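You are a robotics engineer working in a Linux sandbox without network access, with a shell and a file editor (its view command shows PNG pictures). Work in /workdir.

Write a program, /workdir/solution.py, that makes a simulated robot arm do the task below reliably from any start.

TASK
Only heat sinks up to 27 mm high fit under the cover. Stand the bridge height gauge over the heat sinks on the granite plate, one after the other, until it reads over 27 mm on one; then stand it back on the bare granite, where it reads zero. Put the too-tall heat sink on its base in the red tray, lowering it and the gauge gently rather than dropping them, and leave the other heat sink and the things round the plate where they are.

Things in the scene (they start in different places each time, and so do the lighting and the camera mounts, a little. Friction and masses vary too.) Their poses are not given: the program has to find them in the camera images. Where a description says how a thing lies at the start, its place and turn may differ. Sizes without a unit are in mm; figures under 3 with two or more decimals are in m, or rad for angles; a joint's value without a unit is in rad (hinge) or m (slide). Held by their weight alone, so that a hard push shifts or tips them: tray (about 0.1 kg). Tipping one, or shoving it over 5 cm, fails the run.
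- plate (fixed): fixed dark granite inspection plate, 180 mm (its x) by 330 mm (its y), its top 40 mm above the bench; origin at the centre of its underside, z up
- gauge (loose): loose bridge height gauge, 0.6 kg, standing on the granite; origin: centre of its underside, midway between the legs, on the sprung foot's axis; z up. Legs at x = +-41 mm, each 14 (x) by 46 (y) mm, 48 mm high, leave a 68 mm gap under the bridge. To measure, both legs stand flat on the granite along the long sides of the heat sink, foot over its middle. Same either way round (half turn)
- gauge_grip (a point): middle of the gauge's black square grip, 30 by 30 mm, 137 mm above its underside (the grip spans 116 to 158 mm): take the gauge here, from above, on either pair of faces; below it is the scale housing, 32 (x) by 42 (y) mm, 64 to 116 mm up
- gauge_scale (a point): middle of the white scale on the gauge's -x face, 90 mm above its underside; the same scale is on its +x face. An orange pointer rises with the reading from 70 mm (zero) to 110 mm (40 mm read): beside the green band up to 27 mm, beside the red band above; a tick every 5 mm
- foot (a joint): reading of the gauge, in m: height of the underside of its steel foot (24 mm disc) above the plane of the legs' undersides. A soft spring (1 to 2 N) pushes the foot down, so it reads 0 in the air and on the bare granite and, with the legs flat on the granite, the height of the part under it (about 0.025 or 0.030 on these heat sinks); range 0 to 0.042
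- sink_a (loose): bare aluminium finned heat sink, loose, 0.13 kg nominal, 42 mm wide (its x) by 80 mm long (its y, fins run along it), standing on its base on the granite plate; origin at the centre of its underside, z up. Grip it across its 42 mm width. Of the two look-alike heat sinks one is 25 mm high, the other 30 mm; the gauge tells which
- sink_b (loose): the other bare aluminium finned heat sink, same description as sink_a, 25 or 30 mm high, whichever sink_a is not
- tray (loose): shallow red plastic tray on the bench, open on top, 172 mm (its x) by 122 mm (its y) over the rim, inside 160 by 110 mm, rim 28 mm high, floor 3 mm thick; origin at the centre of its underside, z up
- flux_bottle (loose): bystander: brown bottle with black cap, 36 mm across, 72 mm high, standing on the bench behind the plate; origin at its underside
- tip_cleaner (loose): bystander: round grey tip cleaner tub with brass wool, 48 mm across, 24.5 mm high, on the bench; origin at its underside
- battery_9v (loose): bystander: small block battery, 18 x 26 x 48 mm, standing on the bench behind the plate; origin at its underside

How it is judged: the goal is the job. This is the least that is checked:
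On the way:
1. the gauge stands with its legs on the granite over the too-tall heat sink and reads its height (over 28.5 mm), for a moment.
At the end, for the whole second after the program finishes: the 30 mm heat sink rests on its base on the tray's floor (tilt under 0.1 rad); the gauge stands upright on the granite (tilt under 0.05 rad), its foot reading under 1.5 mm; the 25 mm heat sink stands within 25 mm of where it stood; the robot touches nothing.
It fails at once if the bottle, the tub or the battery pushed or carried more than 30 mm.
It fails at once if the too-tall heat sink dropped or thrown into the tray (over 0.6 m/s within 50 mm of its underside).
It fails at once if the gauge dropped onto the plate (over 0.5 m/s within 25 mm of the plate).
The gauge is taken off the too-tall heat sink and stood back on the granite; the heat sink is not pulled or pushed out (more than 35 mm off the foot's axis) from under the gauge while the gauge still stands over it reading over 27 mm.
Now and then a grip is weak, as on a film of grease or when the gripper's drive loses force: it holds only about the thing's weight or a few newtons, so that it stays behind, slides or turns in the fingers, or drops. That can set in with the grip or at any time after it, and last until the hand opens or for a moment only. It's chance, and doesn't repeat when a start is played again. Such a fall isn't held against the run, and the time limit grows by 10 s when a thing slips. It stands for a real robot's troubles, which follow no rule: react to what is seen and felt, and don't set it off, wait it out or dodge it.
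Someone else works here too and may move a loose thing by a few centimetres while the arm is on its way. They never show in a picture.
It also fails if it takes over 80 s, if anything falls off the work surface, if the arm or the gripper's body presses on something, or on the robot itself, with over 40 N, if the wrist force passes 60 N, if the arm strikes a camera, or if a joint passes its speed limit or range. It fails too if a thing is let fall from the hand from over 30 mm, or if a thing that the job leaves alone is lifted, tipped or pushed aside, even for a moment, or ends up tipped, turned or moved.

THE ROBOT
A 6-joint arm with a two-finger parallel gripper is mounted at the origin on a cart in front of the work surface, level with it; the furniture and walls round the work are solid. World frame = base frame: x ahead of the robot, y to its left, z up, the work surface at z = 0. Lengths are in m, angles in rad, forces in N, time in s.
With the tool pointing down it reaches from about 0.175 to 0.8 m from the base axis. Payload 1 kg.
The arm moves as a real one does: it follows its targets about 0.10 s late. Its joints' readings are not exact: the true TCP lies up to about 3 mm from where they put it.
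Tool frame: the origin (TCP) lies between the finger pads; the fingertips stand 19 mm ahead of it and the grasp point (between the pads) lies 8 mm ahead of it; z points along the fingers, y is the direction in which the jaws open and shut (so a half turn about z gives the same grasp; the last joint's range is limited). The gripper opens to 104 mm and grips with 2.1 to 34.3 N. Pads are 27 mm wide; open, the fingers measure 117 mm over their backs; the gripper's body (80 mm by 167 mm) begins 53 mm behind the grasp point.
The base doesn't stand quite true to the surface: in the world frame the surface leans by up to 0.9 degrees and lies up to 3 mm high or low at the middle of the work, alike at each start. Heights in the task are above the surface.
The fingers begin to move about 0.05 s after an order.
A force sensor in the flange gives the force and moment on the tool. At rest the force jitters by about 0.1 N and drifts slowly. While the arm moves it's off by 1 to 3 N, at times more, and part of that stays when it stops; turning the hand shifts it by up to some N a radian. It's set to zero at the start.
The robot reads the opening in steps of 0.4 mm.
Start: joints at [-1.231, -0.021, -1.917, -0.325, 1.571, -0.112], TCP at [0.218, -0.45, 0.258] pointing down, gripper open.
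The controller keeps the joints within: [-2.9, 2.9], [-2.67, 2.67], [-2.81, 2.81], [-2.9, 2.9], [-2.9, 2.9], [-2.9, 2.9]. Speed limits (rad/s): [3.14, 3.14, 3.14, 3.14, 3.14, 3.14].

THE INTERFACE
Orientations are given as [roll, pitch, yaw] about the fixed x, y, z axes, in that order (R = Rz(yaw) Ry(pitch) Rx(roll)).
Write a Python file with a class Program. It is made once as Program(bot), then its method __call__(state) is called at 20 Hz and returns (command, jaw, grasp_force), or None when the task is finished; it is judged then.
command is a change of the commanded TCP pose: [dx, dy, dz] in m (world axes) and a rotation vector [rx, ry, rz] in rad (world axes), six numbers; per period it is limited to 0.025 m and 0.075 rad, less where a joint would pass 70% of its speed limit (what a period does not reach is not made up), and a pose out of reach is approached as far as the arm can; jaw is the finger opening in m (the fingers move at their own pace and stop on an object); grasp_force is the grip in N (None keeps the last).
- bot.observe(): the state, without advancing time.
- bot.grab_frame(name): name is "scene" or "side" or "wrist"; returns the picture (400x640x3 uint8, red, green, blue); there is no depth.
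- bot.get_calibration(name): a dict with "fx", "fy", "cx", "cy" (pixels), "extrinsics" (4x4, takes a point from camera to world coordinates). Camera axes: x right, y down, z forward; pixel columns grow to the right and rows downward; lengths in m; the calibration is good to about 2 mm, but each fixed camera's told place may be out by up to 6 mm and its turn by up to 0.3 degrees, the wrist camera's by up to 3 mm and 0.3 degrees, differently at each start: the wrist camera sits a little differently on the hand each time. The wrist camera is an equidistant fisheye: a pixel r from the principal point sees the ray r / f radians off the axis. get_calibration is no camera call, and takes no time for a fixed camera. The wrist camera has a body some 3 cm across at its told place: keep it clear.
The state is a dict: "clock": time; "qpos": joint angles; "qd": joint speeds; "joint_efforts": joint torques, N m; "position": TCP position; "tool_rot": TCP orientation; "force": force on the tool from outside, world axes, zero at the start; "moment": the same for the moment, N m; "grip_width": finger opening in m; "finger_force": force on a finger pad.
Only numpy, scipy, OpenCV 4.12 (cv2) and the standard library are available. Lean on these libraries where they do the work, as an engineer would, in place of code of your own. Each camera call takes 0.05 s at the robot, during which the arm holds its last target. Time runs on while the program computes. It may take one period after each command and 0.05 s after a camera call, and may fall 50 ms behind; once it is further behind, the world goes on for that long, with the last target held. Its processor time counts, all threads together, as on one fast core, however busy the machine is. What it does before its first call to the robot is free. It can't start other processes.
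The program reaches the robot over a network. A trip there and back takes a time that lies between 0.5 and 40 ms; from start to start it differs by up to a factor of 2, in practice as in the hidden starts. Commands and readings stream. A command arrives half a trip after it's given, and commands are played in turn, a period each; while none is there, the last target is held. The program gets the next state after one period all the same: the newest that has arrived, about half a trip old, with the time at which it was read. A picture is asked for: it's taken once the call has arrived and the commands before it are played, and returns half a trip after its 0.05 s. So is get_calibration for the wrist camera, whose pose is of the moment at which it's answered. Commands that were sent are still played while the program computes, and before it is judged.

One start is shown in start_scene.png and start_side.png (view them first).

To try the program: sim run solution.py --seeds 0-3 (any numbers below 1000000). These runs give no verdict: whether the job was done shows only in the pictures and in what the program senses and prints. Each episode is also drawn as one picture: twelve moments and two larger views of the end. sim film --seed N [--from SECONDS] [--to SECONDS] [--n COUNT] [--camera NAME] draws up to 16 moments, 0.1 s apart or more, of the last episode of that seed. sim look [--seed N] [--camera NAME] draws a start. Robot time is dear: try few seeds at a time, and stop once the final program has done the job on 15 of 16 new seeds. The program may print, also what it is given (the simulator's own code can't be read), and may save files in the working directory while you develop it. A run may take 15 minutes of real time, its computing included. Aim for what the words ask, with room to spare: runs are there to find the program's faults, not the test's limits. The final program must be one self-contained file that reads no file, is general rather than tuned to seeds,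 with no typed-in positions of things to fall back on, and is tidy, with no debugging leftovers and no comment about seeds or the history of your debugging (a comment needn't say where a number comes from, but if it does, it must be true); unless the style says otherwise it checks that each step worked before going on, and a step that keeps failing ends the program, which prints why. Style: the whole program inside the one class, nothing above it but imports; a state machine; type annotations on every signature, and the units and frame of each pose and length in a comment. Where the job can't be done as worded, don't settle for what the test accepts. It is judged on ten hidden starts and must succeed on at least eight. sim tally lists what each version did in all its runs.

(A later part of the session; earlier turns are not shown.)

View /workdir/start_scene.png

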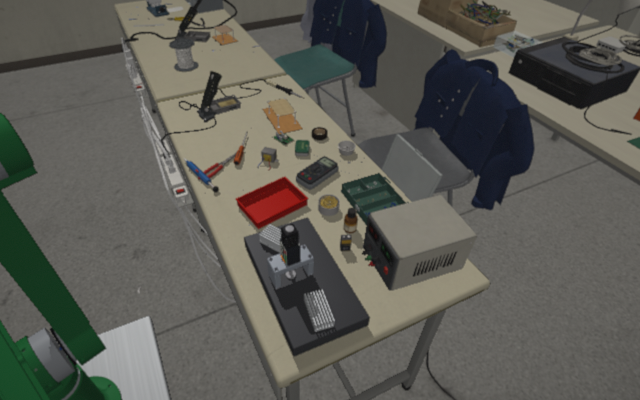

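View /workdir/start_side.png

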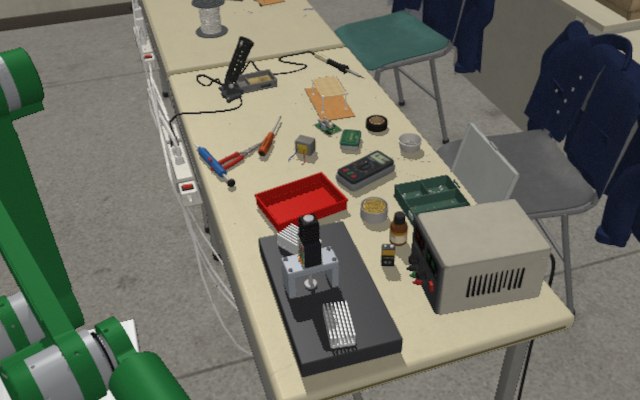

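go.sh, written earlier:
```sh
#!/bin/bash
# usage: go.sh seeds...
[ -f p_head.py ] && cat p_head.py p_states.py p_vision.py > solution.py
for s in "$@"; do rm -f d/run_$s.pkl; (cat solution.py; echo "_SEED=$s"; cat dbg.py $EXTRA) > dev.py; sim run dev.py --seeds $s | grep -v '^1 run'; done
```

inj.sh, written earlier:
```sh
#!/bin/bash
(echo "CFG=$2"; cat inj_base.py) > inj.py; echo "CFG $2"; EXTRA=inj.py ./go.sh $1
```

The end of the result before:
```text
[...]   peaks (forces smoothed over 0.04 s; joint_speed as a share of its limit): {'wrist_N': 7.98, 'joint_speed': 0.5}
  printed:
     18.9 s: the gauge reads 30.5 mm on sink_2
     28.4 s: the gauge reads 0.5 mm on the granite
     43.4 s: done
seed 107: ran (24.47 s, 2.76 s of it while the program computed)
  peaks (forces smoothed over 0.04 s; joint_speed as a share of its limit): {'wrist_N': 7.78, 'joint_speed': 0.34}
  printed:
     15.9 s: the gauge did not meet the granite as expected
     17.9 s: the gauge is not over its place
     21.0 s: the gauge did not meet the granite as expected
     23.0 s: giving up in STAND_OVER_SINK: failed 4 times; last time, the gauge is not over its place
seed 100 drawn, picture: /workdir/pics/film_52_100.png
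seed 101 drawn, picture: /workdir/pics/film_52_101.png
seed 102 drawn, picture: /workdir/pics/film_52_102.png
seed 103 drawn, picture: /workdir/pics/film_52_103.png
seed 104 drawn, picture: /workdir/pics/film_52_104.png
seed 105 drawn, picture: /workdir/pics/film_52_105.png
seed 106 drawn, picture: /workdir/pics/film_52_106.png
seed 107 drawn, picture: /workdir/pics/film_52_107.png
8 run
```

```bash
cd /workdir; sim film --seed 107 --from 11 --to 23 --n 16 --camera side; ./go.sh 107; python3 u.py 107 | head -50;  python3 u.py 107 f 14.3 16.2
```

```text
picture: /workdir/pics/part_0_107.png
seed 107: ran (1.38 s)
  peaks (forces smoothed over 0.04 s; joint_speed as a share of its limit): {'wrist_N': 0.01, 'joint_speed': 0.0}
  printed:
    Traceback (most recent call last):
      File "/workdir/dev.py", line 1047, in __call__
        try: r=super().__call__(st)
               ~~~~~~~~~~~~~~~~^^^^
      File "/workdir/dev.py", line 114, in __call__
        return next(self.machine, None)
      File "/workdir/dev.py", line 135, in run
        self.current = yield from handlers[self.current]()
                       ^^^^^^^^^^^^^^^^^^^^^^^^^^^^^^^^^^^
      File "/workdir/dev.py", line 155, in find_plate
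        pose, score = self.find_dark_plate(self.look(camera))
                                           ~~~~~~~~~^^^^^^^^
      File "/workdir/dev.py", line 724, in look
        return self.make_view(picture, self.bot.get_calibration(camera), camera == "wrist")
               ~~~~~~~~~~~~~~^^^^^^^^^^^^^^^^^^^^^^^^^^^^^^^^^^^^^^^^^^^^^^^^^^^^^^^^^^^^^^
      File "/workdir/dev.py", line 1057, in make_view
        s.V.append((rgb,cal,w,s.state,dict(s.poses),s.granite,s.mount_error.copy())); s.p('view',s.n,'tool',s.rel(s.tool_pose()),'err',(s.step_between(s.target,s.tool_pose())*1000).round(1),'F',s.state['force'].round(1))
                              ^^^^^^^
    AttributeError: 'Program' object has no attribute 'state'. Did you mean: 'State'?
```

```bash
cd /workdir; sed -i 's/s\.state\b/s.sensed/g' dbg.py inj_base.py; ./go.sh 107; python3 u.py 107 | head -50;  python3 u.py 107 f 14.3 16.2; python3 u.py 107 2 7 8
```

View /workdir/a.png

```text
seed 107: ran (24.55 s, 2.83 s of it while the program computed)
  peaks (forces smoothed over 0.04 s; joint_speed as a share of its limit): {'wrist_N': 7.74, 'joint_speed': 0.34}
  printed:
     16.0 s: the gauge did not meet the granite as expected
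     18.0 s: the gauge is not over its place
     21.1 s: the gauge did not meet the granite as expected
     23.1 s: giving up in STAND_OVER_SINK: failed 4 times; last time, the gauge is not over its place
seed 107 drawn, picture: /workdir/pics/film_54_107.png
  0.0 view 0 tool (218.8 -447.3 254.8 | -64.0 0.5 -179.9) err [0. 0. 0. 0. 0. 0.] F [0. 0. 0.]
  2.3 view 1 tool (-96.0 -41.6 237.4 | -40.2 -0.4 179.8) err [ 0.  0.  0. -0. -0.  0.] F [ 1.   1.1 -0. ]
  3.5 view 2 tool (-17.5 -0.9 235.3 | 0.0 -0.0 -180.0) err [ 0.3 -0.4  0.2  0.1 -0.4  0.1] F [1.4 2.1 0.2]
  4.6 view 3 tool (-98.3 65.9 235.8 | 34.3 -0.1 180.0) err [ 0.7  0.   0.5  0.5 -1.  -0.4] F [ 0.8  3.1 -0.3]
  4.6     fit plate (5.0 10.6 -42.3 | -2.1 -0.3 0.4) [0.92 0.92] (498.9 71.1 -2.3 | 3.9 -0.3 0.4) [-1.4  0.8 -0.5]
  4.6     fit gauge (27.7 -100.9 1.1 | 32.8 -0.0 -0.0) [0.86 0.8 ]
  4.6     fit sink_1 (-18.0 104.7 1.4 | -76.3 0.0 -0.0) [0.92 0.92]
  4.6     fit sink_2 (14.2 33.7 4.5 | 22.3 0.0 0.0) [0.91 0.98]
  8.2 view 4 tool (27.4 -101.6 202.9 | 32.7 -0.0 -179.9) err [-0.2 -0.6 -0.1  0.9  0.1 -1.5] F [0.4 2.6 0.4]
  8.2     fit gauge (25.1 -103.1 0.0 | 33.5 0.0 0.0) [0.63 0.98]
 10.0 view 5 tool (25.2 -103.1 143.1 | 33.5 0.0 180.0) err [ 0.1  0.   0.1 -0.2 -0.1  0. ] F [0.4 3.4 0.2]
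 10.0     fit gauge (24.8 -103.8 0.0 | 33.5 0.0 0.0) [0.62 1.  ]
 12.2 view 6 tool (25.1 -103.1 206.8 | 33.4 0.0 -180.0) err [-0.1  0.2 -0.2  0.2  0.7  0.3] F [ 0.5  3.2 -6.5]
 12.2     fit gauge (24.9 -102.4 64.8 | 33.1 -0.5 0.1) [0.62 1.  ]
 14.8 view 7 tool (15.5 30.5 183.2 | 112.2 0.0 179.9) err [ 0.1  0.   0.1  0.1 -0.5  0.1] F [-1.3  3.5 -6. ]
 14.8     fit gauge (14.3 30.6 41.6 | 111.8 -0.5 0.2) [0.62 0.92]
 14.8     fit sink_1 (-17.8 101.0 0.0 | -76.3 -0.0 0.0) [0.69 0.99]
 14.8     fit sink_2 (14.7 29.6 0.0 | 22.3 -0.0 -0.0) [0.31 0.99]
 14.8     fit sink_2 (12.3 35.7 -0.0 | 22.4 0.0 0.0) [0.31 0.83]
 16.0 ## the gauge did not meet the granite as expected
 18.0 view 8 tool (15.6 30.4 183.4 | 112.2 0.0 179.9) err [ 0.1 -0.   0.3 -0.  -0.6 -0.1] F [-1.6  3.  -6.4]
 18.0     fit gauge (12.4 34.4 43.0 | 112.6 -2.0 0.4) [0.62 0.93]
 18.0 ## the gauge is not over its place
 19.9 view 9 tool (16.2 30.1 180.5 | 111.9 2.0 179.5) err [ 0.   0.   0.1  0.1 -0.2 -0. ] F [-1.4  3.1 -6.1]
 19.9     fit gauge (15.1 30.3 39.4 | 112.0 -0.5 0.2) [0.62 0.93]
 19.9     fit sink_1 (-18.0 101.2 0.0 | -76.3 0.0 -0.0) [0.71 0.99]
 19.9     fit sink_2 (14.6 29.5 0.0 | 22.4 0.0 0.0) [0.31 1.  ]
 19.9     fit sink_2 (12.1 35.5 -0.0 | 22.4 0.0 0.0) [0.31 0.85]
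 21.1 ## the gauge did not meet the granite as expected
 23.1 view 10 tool (16.4 30.0 180.7 | 111.9 2.0 179.5) err [ 0.1 -0.1  0.2  0.  -0.4 -0.2] F [-1.3  3.5 -6.3]
 23.1     fit gauge (15.2 29.9 27.1 | 112.2 -0.1 0.5) [0.62 0.75]
 23.1 ## giving up in STAND_OVER_SINK: failed 4 times; last time, the gauge is not over its place
14.34 [511.3 100.7 239.4] 227.7 [-1.7  2.9 -5.9] 0.0 29.9 27.9
14.39 [511.2 100.7 235.8] 225.4 [-1.7  3.  -6.5] 0.0 29.9 27.9
14.44 [511.1 100.8 232.4] 223.9 [-1.8  2.5 -6.4] 0.0 29.9 27.9
14.49 [511.  100.8 229.3] 223.3 [-1.3  3.  -6.4] 0.0 29.9 27.9
14.54 [511.  100.9 226.7] 223.3 [-1.2  4.  -6.3] 0.0 29.9 27.9
14.59 [511.  100.9 224.7] 223.3 [-1.5  3.5 -6.3] 0.0 29.9 27.9
14.64 [510.9 100.9 223.6] 223.3 [-1.1  3.  -6.5] 0.0 29.9 27.9
14.69 [511.1 100.9 223.4] 223.3 [-1.4  3.4 -6.4] 0.0 29.9 27.9
14.74 [511.2 101.  223.4] 223.3 [-1.2  3.5 -6. ] 0.0 29.9 27.9
14.79 [511.3 101.  223.5] 223.1 [-1.3  3.5 -6. ] 0.0 29.9 27.9
15.22 [511.3 101.  223.5] 222.2 [-1.4  3.5 -6.3] 0.0 29.9 27.9
15.27 [511.3 101.  223.5] 220.8 [-1.4  3.3 -6.1] 0.0 29.9 27.9
15.32 [511.3 101.  223.2] 218.9 [-1.4  3.5 -5.9] 0.0 29.9 27.9
15.37 [511.3 101.  222.6] 216.8 [-1.8  3.2 -6.3] 0.0 29.9 27.9
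15.42 [511.3 101.  221.5] 214.3 [-1.6  2.9 -5.9] 0.0 29.9 27.9
15.47 [511.3 101.  219.8] 211.6 [-1.5  3.1 -6.1] 0.0 29.9 27.9
15.52 [511.3 101.  217.8] 208.8 [-1.5  3.5 -5. ] 0.0 29.9 27.9
15.57 [511.3 101.  215.4] 205.8 [-1.7  2.9 -5.7] 0.0 29.9 27.9
15.62 [511.2 101.  212.8] 202.9 [-1.3  3.  -5.3] 0.0 29.9 27.9
15.67 [511.5 101.  210.5] 200.1 [-2.1  3.  -4.4] 0.0 29.9 27.9
15.72 [511.8 100.9 208.1] 197.4 [-2.8  2.8  0.2] 0.0 29.9 27.9
15.77 [513.2 100.5 207.7] 207.7 [-4.1  2.9  5.6] 0.0 29.9 28.0
15.82 [514.7  99.1 207. ] 207.7 [-4.   2.6  7.9] 0.0 29.9 28.1
15.87 [515.2  98.2 206.7] 207.7 [-3.4  1.5  6.5] 0.0 29.9 28.0
15.92 [514.8  98.4 206.9] 207.7 [-0.8  3.3 -0.5] 0.0 29.9 27.9
15.97 [514.3  98.4 206.9] 208.4 [-0.8  2.7 -0.6] 0.0 29.9 27.9
16.02 [514.   98.5 206.9] 210.6 [-0.6  2.6 -1. ] 0.0 29.9 27.9
16.07 [513.8  98.6 206.9] 213.9 [-0.5  2.6 -1.7] 0.0 29.9 27.9
16.12 [513.2  98.9 206.8] 217.9 [-0.3  3.  -3.4] 0.0 29.9 27.9
16.17 [512.   99.1 206.9] 222.6 [-1.1  3.3 -5.6] 0.0 29.9 27.9
```

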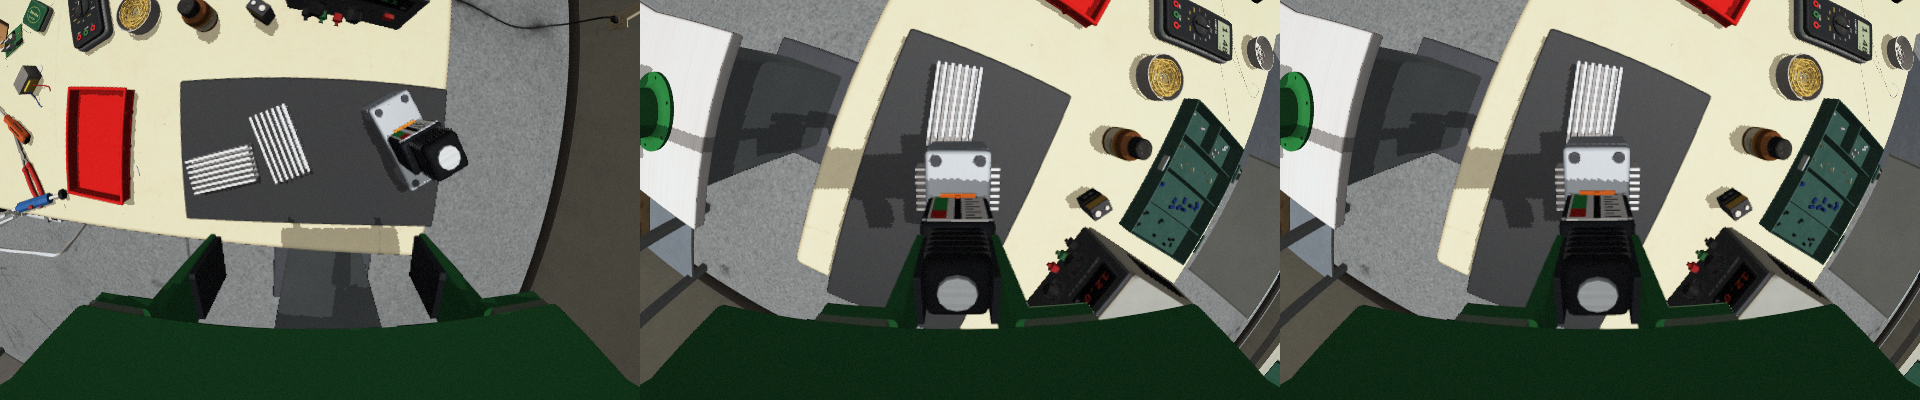

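```bash
cd /workdir; python3 - <<'E'
from ed import *
import ed
rep("""        PLACE_SINK = auto()""","""        MAKE_ROOM = auto()
        PLACE_SINK = auto()""")
rep("""            self.State.PLACE_SINK: self""","""            self.State.MAKE_ROOM: self.make_room,
            self.State.PLACE_SINK: self""")
rep("""        self.untested: list[str] = []  # heat sinks yet to be gauged, next first
        self.too_tall: str | None = None
""","""        self.sink, self.other = self.SINKS  # the heat sink being dealt with, and its neighbour
        self.sink_too_tall = False  # as read on the gauge
        self.other_fits = False  # as read on the gauge
""")
rep("""    CAMERA_OFFSET =""","""    MIN_LEG_ROOM = 0.005  # m, all round the gauge's legs when it stands over a heat sink
    CAMERA_OFFSET =""")
rep("MAX_FAILURES = 4","MAX_FAILURES = 5")
rep("""        # The one that looks taller goes first, but only the gauge decides.
        self.untested = sorted(self.SINKS, key=lambda sink: -self.height_of(self.poses[sink]))
""","""        # Room for the legs permitting, the one that looks taller goes first; only the gauge decides.
        self.sink, self.other = sorted(self.SINKS, key=lambda sink: -self.height_of(self.poses[sink]))
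""")
rep("""-self.PLATE_SIZE[2])
        return self.State.TAKE_GAUGE
""","""-self.PLATE_SIZE[2])
        if self.leg_room(self.sink, self.other) < min(self.MIN_LEG_ROOM, self.leg_room(self.other, self.sink)):
            self.sink, self.other = self.other, self.sink
        return self.State.TAKE_GAUGE
""")
rep("""        return self.State.PARK_GAUGE if self.too_tall else self.State.STAND_OVER_SINK
""","""        if self.sink_too_tall or (self.other_fits and self.leg_room(self.sink, self.other) < self.MIN_LEG_ROOM):
            return self.State.PARK_GAUGE
        return self.State.STAND_OVER_SINK
""")
fn('stand_over_sink','''
    def stand_over_sink(self) -> Generator[Program.Order, None, Program.State]:
        """Stands the gauge astride the heat sink."""
        spot, _ = self.plan_straddle(self.sink, self.other)  # gauge, world frame
        remedy = yield from self.hover_gauge(spot, {self.sink})
        if remedy is None:
            # Gauge and heat sinks were just seen in one picture, so the arm's errors cancel.
            spot, _ = self.plan_straddle(self.sink, self.other)
            yield from self.move(self.holding(self.raised(spot, self.HOVER_HEIGHT)), 0.1, settle=0.0)
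            remedy = yield from self.stand_gauge(spot)
        return remedy or self.State.READ_GAUGE
''')
fn('read_gauge','''
    def read_gauge(self) -> Generator[Program.Order, None, Program.State]:
        """Reads the free-standing gauge and judges the heat sink under it."""
        reading = yield from self.take_reading()  # m
        if reading is None or not 0.022 < reading < 0.033:
            return self.setback(f"no usable reading on {self.sink}", self.State.TAKE_GAUGE)
        self.report(f"the gauge reads {reading * 1000:.1f} mm on {self.sink}")
        if reading > self.HEIGHT_LIMIT:
            self.sink_too_tall = True
            self.models[self.sink] = self.sink_model(reading)
        elif self.other_fits:
            raise self.GiveUp("neither heat sink reads over the limit")
        else:
            self.sink, self.other, self.other_fits = self.other, self.sink, True
        return self.State.TAKE_GAUGE
''')
fn('park_gauge','''
    def park_gauge(self) -> Generator[Program.Order, None, Program.State]:
        """Stands the gauge on bare granite, out of the hand's way."""
        spot = self.plan_parking()  # gauge, world frame
        remedy = (yield from self.hover_gauge(spot, set())) or (yield from self.stand_gauge(spot))
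        return remedy or (self.State.CHECK_ZERO if self.sink_too_tall else self.State.TAKE_SINK)
''')
fn('stand_gauge','''
    def hover_gauge(self, spot: np.ndarray,
                    needed: set[str]) -> Generator[Program.Order, None, Program.State | None]:
        """Holds the gauge over a world pose and checks on it and on the heat sinks, the needed ones at least.

        Returns the state that deals with what went wrong, if anything did.
        """
        hover = self.raised(spot, self.HOVER_HEIGHT)  # gauge, world frame
        if (yield from self.carry_gauge(spot)):
            yield from self.move(self.holding(hover), 0.07, self.bump_guard(6.0))
        view = self.look()
        if not self.gauge_held(view):
            return self.setback("the gauge slipped on the way", self.State.RECOVER_GAUGE)
        if not self.agree(self.poses["gauge"], hover, 0.007, 0.06):
            return self.setback("the gauge is not over its place", self.current)
        before = dict(self.poses)
        seen = self.track_all(view, self.SINKS)
        if not needed <= seen or not all(self.agree(before[s], self.poses[s], 0.01, 0.15) for s in seen):
            yield from self.peek(spot)
            return self.setback("a heat sink is not where it was", self.current)
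        return None

    def stand_gauge(self, spot: np.ndarray) -> Generator[Program.Order, None, Program.State | None]:
        """Lowers the gauge to a world pose and lets go; failing that, returns the state to go to."""
        if not (yield from self.set_down(spot, 7.0, 0.012)):
            return self.setback("the gauge did not meet the granite as expected",
                                self.current if self.still_aloft(spot) else self.State.RECOVER_GAUGE)
        self.poses["gauge"] = spot
        yield from self.release(0.08)
        return None
''')
fn('gauge_held','''
    def gauge_held(self, view: Program.View) -> bool:
        """Whether the gauge is still seen in the fingers; updates its pose in world and hand."""
        tool = self.tool_pose()
        expected = self.poses["gauge"] = tool @ self.in_hand  # world frame
        if self.hand_empty():
            return False
        start = expected
        if self.support("gauge", [view], expected)[1] < 0.8:
            # Slides (m) down the fingers and swings (rad) about the jaw axis, tool frame
            slips = [self.nudged(np.eye(4), np.array([0, 0, slide, 0, swing, 0]))
                     for slide in np.arange(-0.009, 0.036, 0.003) for swing in np.linspace(-0.08, 0.08, 9)]
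            start = self.best_fit("gauge", [view], [tool @ slip @ self.in_hand for slip in slips])
        pose, _ = self.refine("gauge", [view], start, 0.003, 0.03, reaches=(0.005, 0.003, 0.002))
        if self.support("gauge", [view], pose)[1] < 0.6:
            return False
        if self.agree(pose, expected, 0.004, 0.02):
            # No slip: height and tilt are known better from the grasp than from the picture.
            pose = self.make_pose(*(pose - expected)[:2, 3]) @ expected
        self.poses["gauge"], self.in_hand = pose, np.linalg.inv(tool) @ pose
        return True
''')
rep('''"""Grips the too-tall heat sink across its width and lifts it."""''','''"""Grips the heat sink across its width."""''')
rep('''        yield from self.move(self.raised(self.target, self.SINK_LOW_ROUTE), 0.15, self.hand_empty, settle=0.0)
        if self.hand_empty():
            return self.setback("the heat sink slipped on lifting", self.State.LOCATE_SINK)
        return self.State.PLACE_SINK
''','''        return self.State.PLACE_SINK if self.sink_too_tall else self.State.MAKE_ROOM

    def make_room(self) -> Generator[Program.Order, None, Program.State]:
        """Shifts the heat sink away from the one that fits, so that the gauge's leg goes between."""
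        self.report(f"shifting {self.sink} to make room for the gauge")
        spot = self.plan_shift()  # heat sink, world frame
        for waypoint in (self.poses[self.sink], spot):
            lifted = self.holding(self.resting(waypoint, 0.022))  # TCP, world frame
            if not (yield from self.move(lifted, 0.1, self.hand_empty, settle=0.1)):
                break
        if not (yield from self.set_down(spot, 3.0, 0.02)):
            return self.setback("the heat sink did not meet the granite as expected", self.State.LOCATE_SINK)
        self.poses[self.sink] = spot
        yield from self.release(self.plan_opening())
        return self.State.TAKE_GAUGE
''')
fn('other_sink','')
fn('plan_straddle','''
    def straddle_room(self, gauges: np.ndarray, sinks: list[np.ndarray]) -> np.ndarray:
        """Room (m) from the legs of the gauge at world poses to the granite's edge and to heat sinks."""
        legs = np.hstack([self.outlines(gauges, (0.014, 0.046, 0.0), x) for x in (-0.041, 0.041)])
        overhang = 0.009  # m, how far a leg's corner may pass the edge
        return np.min([self.edge_margin(legs) + overhang,
                       *(self.gap(legs, sink, self.SINK_SIZE) for sink in sinks)], axis=0)

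    def plan_straddle(self, sink: str, other: str) -> tuple[np.ndarray, float]:
        """World pose for the gauge over a heat sink, off centre only if need be, and its legs' room (m)."""
        centre = self.facing(self.poses[sink] @ self.make_pose(yaw=np.pi / 2), self.yaw_of(self.target))
        # x, y, z (m) and yaw (rad), in the frame of the centred gauge
        shifts = np.mgrid[-0.01:0.01:11j, -0.012:0.012:7j, 0:1, -0.1:0.1:5j].reshape(4, -1).T
        spots = centre @ np.array([self.make_pose(*shift) for shift in shifts])
        room = self.straddle_room(spots, [self.poses[sink], self.poses[other]])
        best = np.argmax(np.minimum(room, 0.01) - np.abs(shifts) @ [0.15, 0.15, 0, 0.015])
        return spots[best], float(room[best])

    def leg_room(self, sink: str, other: str) -> float:
        """Room (m) round the gauge's legs when it stands over a heat sink."""
        return self.plan_straddle(sink, other)[1]

    def plan_shift(self) -> np.ndarray:
        """World pose near the heat sink's own at which there is room to stand the gauge over it."""
        # x, y, z (m) and yaw (rad), in the heat sink's frame
        shifts = np.mgrid[-0.03:0.03:13j, -0.03:0.03:13j, 0:1, -0.3:0.3:5j].reshape(4, -1).T
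        spots = self.resting(self.poses[self.sink]) @ np.array([self.make_pose(*shift) for shift in shifts])
        # Moving the hand towards the gauge leaves the same room as moving the gauge towards the hand.
        hand = self.hand_room(np.eye(4), np.linalg.inv(spots) @ self.poses["gauge"])
        room = np.min([self.straddle_room(spots @ self.make_pose(yaw=np.pi / 2), [self.poses[self.other]]),
                       self.gap(self.outlines(spots, self.SINK_SIZE), self.poses[self.other], self.SINK_SIZE),
                       self.gap(self.outlines(spots, self.SINK_SIZE), self.poses["gauge"], self.BRIDGE_SIZE),
                       hand], axis=0)
        return spots[np.argmax(np.minimum(room, 0.012) - np.abs(shifts) @ [0.05, 0.05, 0, 0.003])]
''')
rep("(*size[:2], 0.0), 0.012)","(*size[:2], 0.0), 0.005)")
rep("0.06:0.06:13j, -0.135:0.135:28j","0.06:0.06:9j, -0.135:0.135:28j")
rep("""                fits.append(fit)
""","""                fits.append(fit)
                if self.support(sink, views, fit)[1] > 0.8:
                    break
""")
rep("""        yield from self.release(0.07)
""","""        self.poses[sink] = self.tool_pose() @ self.in_hand
        yield from self.release(0.07)
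""")
ed.s=ed.s.replace("self.other_sink(self.too_tall)","self.poses[self.other]").replace("self.other_sink(sink)","self.poses[self.other]").replace("self.too_tall","self.sink")
rep("between the too-tall heat sink and its","between the heat sink and its")
rep("""        duration = max(1.5 * distance / speed, 1.5 * angle / turn_speed, np""","""        duration = max(1.5 * distance / speed, 1.5 * angle / turn_speed,
                       np""")
rep("""        return {name for name in names
                if self.support(name, [view], self.poses[name])[0] > self.MIN_IN_SIGHT and self.track(name, view)}""","""        in_sight = [name for name in names if self.support(name, [view], self.poses[name])[0] > self.MIN_IN_SIGHT]
        return {name for name in in_sight if self.track(name, view)}""".replace("[name for name in names if self.support(name, [view], self.poses[name])","[n for n in names if self.support(n, [view], self.poses[n])"))
save()
E
grep -n "untested" solution.py; ./go.sh 107; python3 u.py 107 | awk '$1>12' | cut -c1-75
```

```text
seed 107: ran (76.97 s, 6.89 s of it while the program computed)
  peaks (forces smoothed over 0.04 s; joint_speed as a share of its limit): {'wrist_N': 13.46, 'joint_speed': 0.52}
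  printed:
     20.4 s: the gauge reads 25.7 mm on sink_1
     34.2 s: shifting sink_2 to make room for the gauge
     50.0 s: the gauge reads 29.9 mm on sink_2
     59.4 s: the gauge reads 0.7 mm on the granite
     75.0 s: done
seed 107 drawn, picture: /workdir/pics/film_55_107.png
 12.7 view 6 tool (25.0 -103.1 206.8 | 33.4 0.0 -180.0) err [-0.1  0.2 -0.2
 12.7     fit gauge (25.2 -102.4 63.8 | 33.1 -0.8 0.0) [0.62 1.  ]
 15.8 view 7 tool (-18.3 104.3 183.3 | 13.7 -0.0 179.9) err [ 0.2  0.   0.2
 15.8     fit gauge (-18.5 105.3 42.8 | 13.0 -0.0 0.2) [0.62 0.92]
 15.8     fit sink_1 (-15.6 103.6 0.0 | -76.3 0.0 -0.0) [0.3 1. ]
 15.8     fit sink_2 (16.0 31.5 0.0 | 22.3 -0.0 -0.0) [0.92 0.95]
 18.8 view 8 tool (-14.8 102.9 142.2 | 13.7 -0.1 -180.0) err [-0.1  0.1 -0.
 18.8     fit gauge (-15.0 102.7 0.0 | 13.8 0.0 0.0) [0.62 0.96]
 18.8     fit gauge (-14.1 102.9 -0.0 | 13.7 -0.6 0.0) [0.62 0.96]
 19.8 view 9 tool (-14.1 101.5 143.4 | 13.5 22.6 -180.0) err [ 0.5 -0.9  0.
 20.4 ## the gauge reads 25.7 mm on sink_1
 21.0 view 10 tool (-14.9 103.3 143.0 | 13.8 0.0 180.0) err [ 0.   0.5 -0. 
 21.0     fit gauge (-15.0 102.6 0.0 | 13.8 0.0 0.0) [0.62 0.97]
 23.2 view 11 tool (-15.7 102.8 205.9 | 13.8 0.2 179.9) err [-0.5  0.3 -0.7
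 23.2     fit gauge (-14.9 102.9 63.1 | 13.5 -0.5 -0.0) [0.62 0.94]
 26.5 view 12 tool (-16.0 -115.4 183.2 | -0.1 0.0 179.9) err [ 0.1 -0.3  0.
 26.5     fit gauge (-15.2 -114.8 41.7 | -0.1 -0.1 -0.1) [0.62 1.  ]
 26.5     fit sink_1 (-19.8 102.7 0.0 | -76.3 -0.0 0.0) [0.89 0.95]
 26.5     fit sink_1 (-13.5 104.2 -0.0 | -76.4 -0.0 0.0) [0.89 0.71]
 26.5     fit sink_2 (11.8 34.0 0.0 | 22.3 -0.0 -0.0) [0.9  0.99]
 26.5     fit sink_2 (14.3 28.0 0.0 | 22.3 -0.0 -0.0) [0.9  0.77]
 30.8 view 13 tool (11.6 34.3 205.3 | 22.4 -0.0 180.0) err [-0.2  0.2  0.2 
 30.8     fit gauge (-12.0 -115.1 0.0 | -0.5 -0.0 -0.0) [0.31 0.87]
 30.8     fit gauge (-12.0 -115.0 -0.0 | -0.6 -0.0 -0.0) [0.31 0.87]
 30.8     fit sink_1 (-16.8 102.8 -0.0 | -76.2 0.0 -0.0) [0.92 0.99]
 30.8     fit sink_2 (14.2 31.2 0.0 | 22.2 -0.0 -0.0) [0.87 0.84]
 30.8     fit sink_2 (12.1 36.2 -0.0 | 21.0 -0.0 -0.0) [0.87 0.55]
 32.5 view 14 tool (14.8 31.3 62.6 | 22.2 -0.0 180.0) err [ 0.4  0.1  0.4 -
 32.5     fit sink_2 (13.8 30.6 0.0 | 22.3 -0.0 -0.0) [0.87 0.88]
 33.7 view 15 tool (13.7 30.5 29.8 | 22.3 0.0 180.0) err [-0.1 -0.  -0.2 -0
 33.7     fit sink_2 (13.9 30.5 0.0 | 22.3 -0.0 -0.0) [0.69 0.87]
 34.2 ## shifting sink_2 to make room for the gauge
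 39.0 view 16 tool (-12.2 -116.2 203.0 | -0.6 0.0 180.0) err [-0.1 -0.8 -0.
 39.0     fit gauge (-14.8 -114.7 0.0 | 0.2 -0.0 -0.0) [0.64 0.99]
 39.0     fit gauge (-14.9 -114.7 0.0 | 0.1 0.0 0.0) [0.64 0.99]
 40.8 view 17 tool (-14.9 -114.6 142.9 | 0.2 -0.0 180.0) err [ 0.   0.1 -0.
 40.8     fit gauge (-15.0 -115.5 0.0 | 0.0 -0.0 -0.0) [0.62 1.  ]
 43.0 view 18 tool (-15.3 -115.3 206.3 | 0.3 0.1 -180.0) err [-0.2  0.3 -0.
 43.0     fit gauge (-14.1 -115.2 63.6 | 0.1 -0.8 -0.1) [0.62 1.  ]
 45.4 view 19 tool (22.9 8.5 183.0 | -67.5 -0.1 -180.0) err [ 0.2 -0.   0.2
 45.4     fit gauge (23.6 8.1 42.6 | -67.9 -0.0 -0.0) [0.62 0.93]
 45.4     fit sink_2 (25.5 8.9 0.0 | 22.4 0.0 0.0) [0.31 1.  ]
 48.4 view 20 tool (25.5 9.9 142.2 | -67.6 -0.1 -179.8) err [-0.   0.3 -0.2
 48.4     fit gauge (26.7 9.7 0.0 | -68.6 -0.0 0.0) [0.62 0.92]
 48.4     fit gauge (26.7 8.2 0.0 | -68.2 -1.0 -0.2) [0.62 0.96]
 49.4 view 21 tool (25.7 7.7 142.8 | -67.7 22.7 -179.8) err [ 0.2 -1.4  0.4
 50.0 ## the gauge reads 29.9 mm on sink_2
 50.6 view 22 tool (26.2 10.7 142.2 | -68.5 0.1 179.9) err [-0.4  0.8 -0.6 
 50.6     fit gauge (26.8 9.6 0.0 | -68.4 -0.0 0.0) [0.62 0.94]
 52.7 view 23 tool (26.2 10.3 206.0 | -68.4 0.1 179.8) err [-0.3  0.2 -0.6 
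 52.7     fit gauge (26.9 9.0 63.5 | -68.2 -0.8 -0.2) [0.62 0.95]
 55.2 view 24 tool (-45.3 -93.8 183.1 | -90.0 -0.0 180.0) err [ 0.1 -0.3  0
 55.2     fit gauge (-44.7 -94.5 42.8 | -89.8 -0.1 -0.0) [0.62 0.94]
 55.2     fit sink_2 (23.8 9.7 0.0 | 22.4 0.0 0.0) [0.26 0.98]
 57.8 view 25 tool (-44.3 -94.2 144.3 | -90.0 0.1 -179.8) err [ 0.6 -0.1  0
 57.8     fit gauge (-44.8 -94.4 0.0 | -89.8 0.0 -0.0) [0.62 0.81]
 57.8     fit gauge (-44.9 -96.1 0.1 | -89.7 -1.2 -0.1) [0.62 0.99]
 58.8 view 26 tool (-45.6 -94.7 143.5 | -90.1 22.9 -179.9) err [-0.5 -0.4 -
 59.4 ## the gauge reads 0.7 mm on the granite
 62.4 view 27 tool (23.8 10.3 205.0 | 22.5 0.0 -180.0) err [-0.1  0.4  0.  
 62.4     fit gauge (-43.9 -96.0 0.0 | -89.3 0.0 -0.0) [0.32 0.83]
 62.4     fit sink_1 (-17.4 102.7 -0.0 | -76.3 0.0 -0.0) [0.92 1.  ]
 62.4     fit sink_2 (24.7 8.5 0.0 | 22.1 -0.0 -0.0) [0.87 0.83]
 64.0 view 28 tool (25.4 9.1 62.6 | 22.2 -0.0 179.9) err [ 0.5  0.5  0.5 -0
 64.0     fit sink_2 (24.1 8.0 0.0 | 22.3 0.0 0.0) [0.87 0.9 ]
 65.1 view 29 tool (24.1 8.1 29.8 | 22.3 0.0 180.0) err [-0.   0.1 -0.1 -0.
 65.1     fit sink_2 (24.0 7.8 0.0 | 22.3 0.0 0.0) [0.67 0.87]
 68.5 view 30 tool (12.4 324.7 38.3 | 84.4 0.1 179.8) err [ 0.1  0.5  0.3  
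 68.5     fit tray (18.5 323.8 -40.0 | 82.5 -0.0 0.0) [0.73 0.97]
 68.5     fit tray (10.6 324.8 -40.0 | 82.5 0.0 -0.0) [0.73 0.39]
 69.2 view 31 tool (19.7 321.8 37.4 | 82.2 0.1 179.9) err [ 0.8 -1.4 -0.4 -
 69.2     fit tray (18.4 323.5 -40.0 | 82.5 -0.0 0.0) [0.73 1.  ]
 74.0 view 32 tool (-28.6 267.1 235.3 | 82.5 -0.0 -180.0) err [ 0.3  0.   0
 75.0 view 33 tool (46.4 226.5 234.8 | 82.5 -0.0 -180.0) err [-0.1 -0.4 -0.
 75.0     fit tray (15.7 323.8 -40.0 | 82.5 -0.0 0.0) [1. 1.]
 75.0     fit sink_2 (16.5 325.3 -37.3 | 82.6 0.2 -1.0) [0.9 0.9]
 75.0 ## done
```

```bash
cd /workdir; python3 - <<'E'
from ed import *
rep("""        LOCATE_SINK = auto()""","""        CHECK_TRAY = auto()
        LOCATE_SINK = auto()""")
rep("""            self.State.LOCATE_SINK: self""","""            self.State.CHECK_TRAY: self.check_tray,
            self.State.LOCATE_SINK: self""")
rep('''        yield from self.release(0.07)
        return self.State.LOCATE_SINK
''','''        yield from self.release(0.07)
        return self.State.CHECK_TRAY

    def check_tray(self) -> Generator[Program.Order, None, Program.State]:
        """Lifts the hand clear and checks that the heat sink stands on the tray's floor."""
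        yield from self.move(self.raised(self.target, 0.1), 0.25)
        view = self.look()
        seen = self.track_all(view, ("tray", self.sink))
        pose = self.poses[self.sink]  # world frame
        if len(seen) == 2 and self.in_tray(pose) and self.support(self.sink, [view], pose)[1] > 0.7:
            return self.State.DONE
        return self.setback("the heat sink is not clearly seen in the tray", self.State.LOCATE_SINK)
''')
rep('''        in_tray = level < 0 and self.gap(pose[None, :3, 3], self.poses["tray"], self.TRAY_SIZE) < -0.02
        if in_tray and''','''        if self.in_tray(self.poses[sink]) and''')
rep('''    def straddle_room(''','''    def in_tray(self, pose: np.ndarray) -> bool:
        """Whether a world pose lies below the granite's level and well inside the tray's rim."""
        inset = -self.gap(pose[None, :3, 3], self.poses["tray"], self.TRAY_SIZE)  # m
        return bool(self.height_of(pose) < -0.02 and inset > 0.02)

    def straddle_room(''')
rep("expected, 0.004, 0.02)","expected, 0.004, 0.03)")
save()
E
sed -i 's/s.untested.reverse()/s.sink,s.other=s.other,s.sink/; s/s.untested\[0\]/s.sink/; s/s.too_tall/s.sink/g' inj_base.py
./inj.sh 18 "dict(weak=[(1,2.1,2.15)],stale={'first':(.01,-.025,0,-.1)})"; python3 u.py 18 | tail -4
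./inj.sh 19 "dict(weak=[(2,2.3,99),(4,0.3,.5)])"
```

```text
CFG dict(weak=[(1,2.1,2.15)],stale={'first':(.01,-.025,0,-.1)})
seed 18: ran (65.61 s, 6.37 s of it while the program computed)
  peaks (forces smoothed over 0.04 s; joint_speed as a share of its limit): {'wrist_N': 9.79, 'joint_speed': 0.5}; upsets: ['tray was moved 35 mm at 59.0 s']
  printed:
     12.9 s: the gauge is not over its place
     18.8 s: a heat sink is not where it was
     20.9 s: the gauge slipped on the way
     38.5 s: the gauge reads 30.3 mm on sink_2
     48.7 s: the gauge reads -0.1 mm on the granite
     64.0 s: done
seed 18 drawn, picture: /workdir/pics/film_56_18.png
 64.0 view 29 tool (63.6 283.8 90.8 | 86.5 -0.0 179.9) err [-0.8  0.3 -1.1 -0.9  1.3  0.8] F [ 2.1 -2.7 -0.3]
 64.0     fit tray (64.7 281.6 -40.0 | 86.3 -0.0 -0.0) [0.79 0.99]
 64.0     fit sink_2 (64.1 283.8 -37.3 | 86.3 -0.2 -0.2) [0.87 0.88]
 64.0 ## done
CFG dict(weak=[(2,2.3,99),(4,0.3,.5)])
seed 19: ran (67.88 s, 8.1 s of it while the program computed)
  peaks (forces smoothed over 0.04 s; joint_speed as a share of its limit): {'wrist_N': 7.81, 'joint_speed': 0.51}
  printed:
     20.0 s: the gauge reads 30.3 mm on sink_2
     24.0 s: the gauge slipped on the way
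     27.0 s: no standing gauge in sight
     39.0 s: the gauge is not over its place
     45.2 s: the gauge reads 0.1 mm on the granite
     51.4 s: the heat sink slipped out on the way
     54.7 s: the heat sink is not flat in the tray yet
     66.3 s: done
seed 19 drawn, picture: /workdir/pics/film_57_19.png
```

```bash
cd /workdir; python3 u.py 18 | awk '$1>12&&$1<36' | cut -c1-75; python3 u.py 19 | awk '$1>23&&$1<44' | cut -c1-75;python3 - <<'E'
from u import *
A=load(18)[0];B=load(19)[0]
sheet([v[0] for v in (A[7],A[9],A[10],B[12],B[14],B[17])])
E
```

View /workdir/a.png

```text
 12.9 view 7 tool (9.3 70.9 207.7 | 15.5 -0.1 -179.6) err [-0.3 -2.1 -0.1  
 12.9     fit gauge (-1.5 71.3 32.1 | 15.6 4.5 0.5) [0.62 0.62]
 12.9 ## the gauge is not over its place
 16.7 view 8 tool (-15.7 -121.6 216.1 | 1.1 -4.7 179.8) err [ 0.2  0.5  0.2
 16.7     fit gauge (-12.9 -117.6 34.1 | 1.1 0.2 0.4) [0.63 0.67]
 16.7     fit sink_1 (-1.9 -5.6 0.0 | 76.4 -0.0 -0.0) [0.92 1.  ]
 16.7     fit sink_2 (14.0 -111.8 -0.0 | -76.2 -0.0 -0.0) [0.42 0.68]
 16.7     fit sink_2 (-12.2 -120.2 0.0 | -88.4 -0.0 -0.0) [0.33 0.18]
 18.8 view 9 tool (-75.6 -124.0 246.6 | 1.0 -5.0 179.2) err [ 0.2 -0.   0.4
 18.8     fit gauge (-72.2 -121.3 67.2 | 0.7 0.4 -0.3) [0.64 0.64]
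 18.8     fit sink_1 (-2.7 -3.7 -0.0 | 76.4 -0.0 -0.0) [0.92 1.  ]
 18.8     fit sink_2 (9.7 -106.2 -0.0 | -83.2 -0.0 -0.0) [0.85 0.96]
 18.8     fit sink_2 (14.3 -113.4 0.0 | -76.1 -0.0 -0.0) [0.9  0.48]
 18.8 ## a heat sink is not where it was
 20.9 view 10 tool (7.2 -109.4 222.2 | 6.8 -4.9 179.4) err [ 0.2  0.4  0.1 
 20.9     fit gauge (9.0 -106.1 28.4 | 6.9 0.4 -0.3) [0.64 0.55]
 20.9 ## the gauge slipped on the way
 26.1 view 11 tool (-57.1 -72.6 235.1 | 6.8 -0.0 -180.0) err [ 0.1  0.6  0.
 27.0 view 12 tool (-77.6 -157.0 234.8 | 6.8 0.0 180.0) err [-0.  -0.4 -0.1
 27.0     fit gauge (17.8 -107.1 1.1 | 6.6 0.2 0.2) [0.94 0.9 ]
 27.0     fit sink_1 (-2.7 -4.2 0.0 | 76.4 -0.0 -0.0) [0.92 1.  ]
 27.0     fit sink_2 (9.6 -106.5 0.0 | -83.2 -0.0 -0.0) [0.29 0.98]
 28.6 view 13 tool (17.0 -105.8 202.6 | 6.7 0.1 -180.0) err [-0.5  1.  -0.3
 28.6     fit gauge (18.0 -108.9 0.0 | 7.0 0.0 -0.0) [0.64 0.91]
 30.4 view 14 tool (18.3 -108.9 143.1 | 7.0 -0.0 180.0) err [ 0.2  0.   0.1
 30.4     fit gauge (18.0 -108.9 0.0 | 6.9 0.0 -0.0) [0.62 0.88]
 32.5 view 15 tool (17.8 -109.2 206.1 | 7.1 0.1 179.9) err [-0.3  0.3 -0.7 
 32.5     fit gauge (17.9 -108.4 64.2 | 6.9 -0.1 -0.0) [0.62 0.88]
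 33.8 view 16 tool (9.4 -107.3 183.3 | 6.8 -0.0 179.9) err [ 0.2 -0.1  0.3 
 33.8     fit gauge (9.4 -105.8 43.1 | 6.5 0.3 0.2) [0.62 0.88]
 33.8     fit sink_1 (-1.3 -5.6 -0.0 | 76.4 -0.0 -0.0) [0.92 0.99]
 33.8     fit sink_2 (9.6 -108.2 0.0 | -83.1 -0.0 -0.0) [0.3 1. ]
 24.0 view 12 tool (-6.0 58.6 214.5 | -66.7 -0.1 -179.1) err [  1.6  -3.8  
 24.0 ## the gauge slipped on the way
 26.0 view 13 tool (9.2 133.3 233.8 | -67.5 -0.0 179.8) err [-0.7  1.3 -0.9
 27.0 view 14 tool (-75.0 129.4 234.0 | -67.5 0.0 179.8) err [ 0.2  0.6 -0.
 27.0     fit gauge (-20.6 59.6 3.4 | -65.8 -1.5 -0.4) [0.93 0.54]
 27.0     fit gauge (3.2 8.8 0.7 | -66.0 19.0 0.6) [0.41 0.53]
 27.0     fit gauge (0.5 7.4 25.3 | -88.2 -20.8 7.0) [0.73 0.53]
 27.0     fit gauge (-8.8 41.9 25.6 | -63.8 2.5 2.3) [0.86 0.51]
 27.0 ## no standing gauge in sight
 28.7 view 15 tool (10.0 131.1 234.2 | -67.8 0.1 179.9) err [-0.2 -0.4 -0.6
 29.6 view 16 tool (-75.7 130.6 234.4 | -67.2 0.0 179.9) err [-0.3  1.5 -0.
 29.6     fit gauge (-23.7 62.4 6.1 | -32.6 0.5 -0.7) [0.89 0.53]
 29.6     fit gauge (3.5 8.2 0.2 | -66.4 19.0 0.6) [0.41 0.51]
 29.6     fit gauge (2.4 5.8 22.7 | -89.3 -21.7 8.5) [0.73 0.61]
 29.6     fit gauge (-8.3 41.3 25.3 | -63.6 1.6 2.4) [0.88 0.52]
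 29.6     fit sink_2 (-7.1 112.0 0.0 | 5.5 -0.0 -0.0) [0.82 0.98]
 31.5 view 17 tool (-19.6 56.7 213.5 | -89.7 -21.5 -171.6) err [-0.3 -0.9 -
 31.5     fit gauge (0.9 5.4 23.5 | -65.7 -23.2 -0.9) [0.74 0.73]
 31.5     fit gauge (2.2 6.2 22.7 | -88.2 -21.7 8.5) [0.64 0.68]
 32.5 view 18 tool (-21.2 60.1 213.6 | -65.4 -23.2 179.0) err [-0.5  1.8 -0
 32.5     fit gauge (1.7 5.2 23.9 | -64.9 -23.2 -0.9) [0.63 0.75]
 34.3 view 19 tool (-20.1 57.4 155.4 | -65.0 -23.2 179.2) err [ 0.1  0.1  0
 34.3     fit gauge (3.3 6.2 23.9 | -66.9 -23.2 0.5) [0.62 0.72]
 34.3     fit gauge (1.8 5.6 23.9 | -65.0 -23.2 -0.9) [0.63 0.74]
 36.7 view 20 tool (1.6 3.7 205.8 | -65.5 -0.3 179.8) err [-0.2 -1.2 -0.8 -
 36.7     fit gauge (2.2 2.4 65.8 | -66.6 -0.4 -0.4) [0.62 0.73]
 39.0 view 21 tool (-15.7 -95.4 183.3 | -15.3 0.0 -180.0) err [ 0.1 -0.1  0
 39.0     fit gauge (-31.0 -90.2 41.0 | -13.5 5.7 0.2) [0.62 0.98]
 39.0 ## the gauge is not over its place
 41.1 view 22 tool (-13.5 -95.8 183.6 | -16.8 -5.7 -180.0) err [0.1 0.4 0.3
 41.1     fit gauge (-15.4 -93.3 38.7 | -15.8 0.0 0.4) [0.62 0.99]
 41.1     fit sink_1 (-7.7 3.0 -0.0 | -86.6 0.0 -0.0) [0.91 0.94]
 41.1     fit sink_2 (-10.1 111.7 0.0 | 5.5 -0.0 -0.0) [0.9  0.94]
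 43.5 view 23 tool (-12.2 -97.0 147.9 | -16.6 -5.9 180.0) err [ 0.1  0.3  0
 43.5     fit gauge (-14.8 -94.2 0.0 | -15.9 0.0 0.0) [0.63 0.99]
 43.5     fit gauge (-14.8 -94.2 -0.0 | -15.9 -0.0 -0.0) [0.63 0.99]
 43.5     fit gauge (-14.1 -94.3 -0.0 | -16.0 -0.4 0.0) [0.63 0.99]
```

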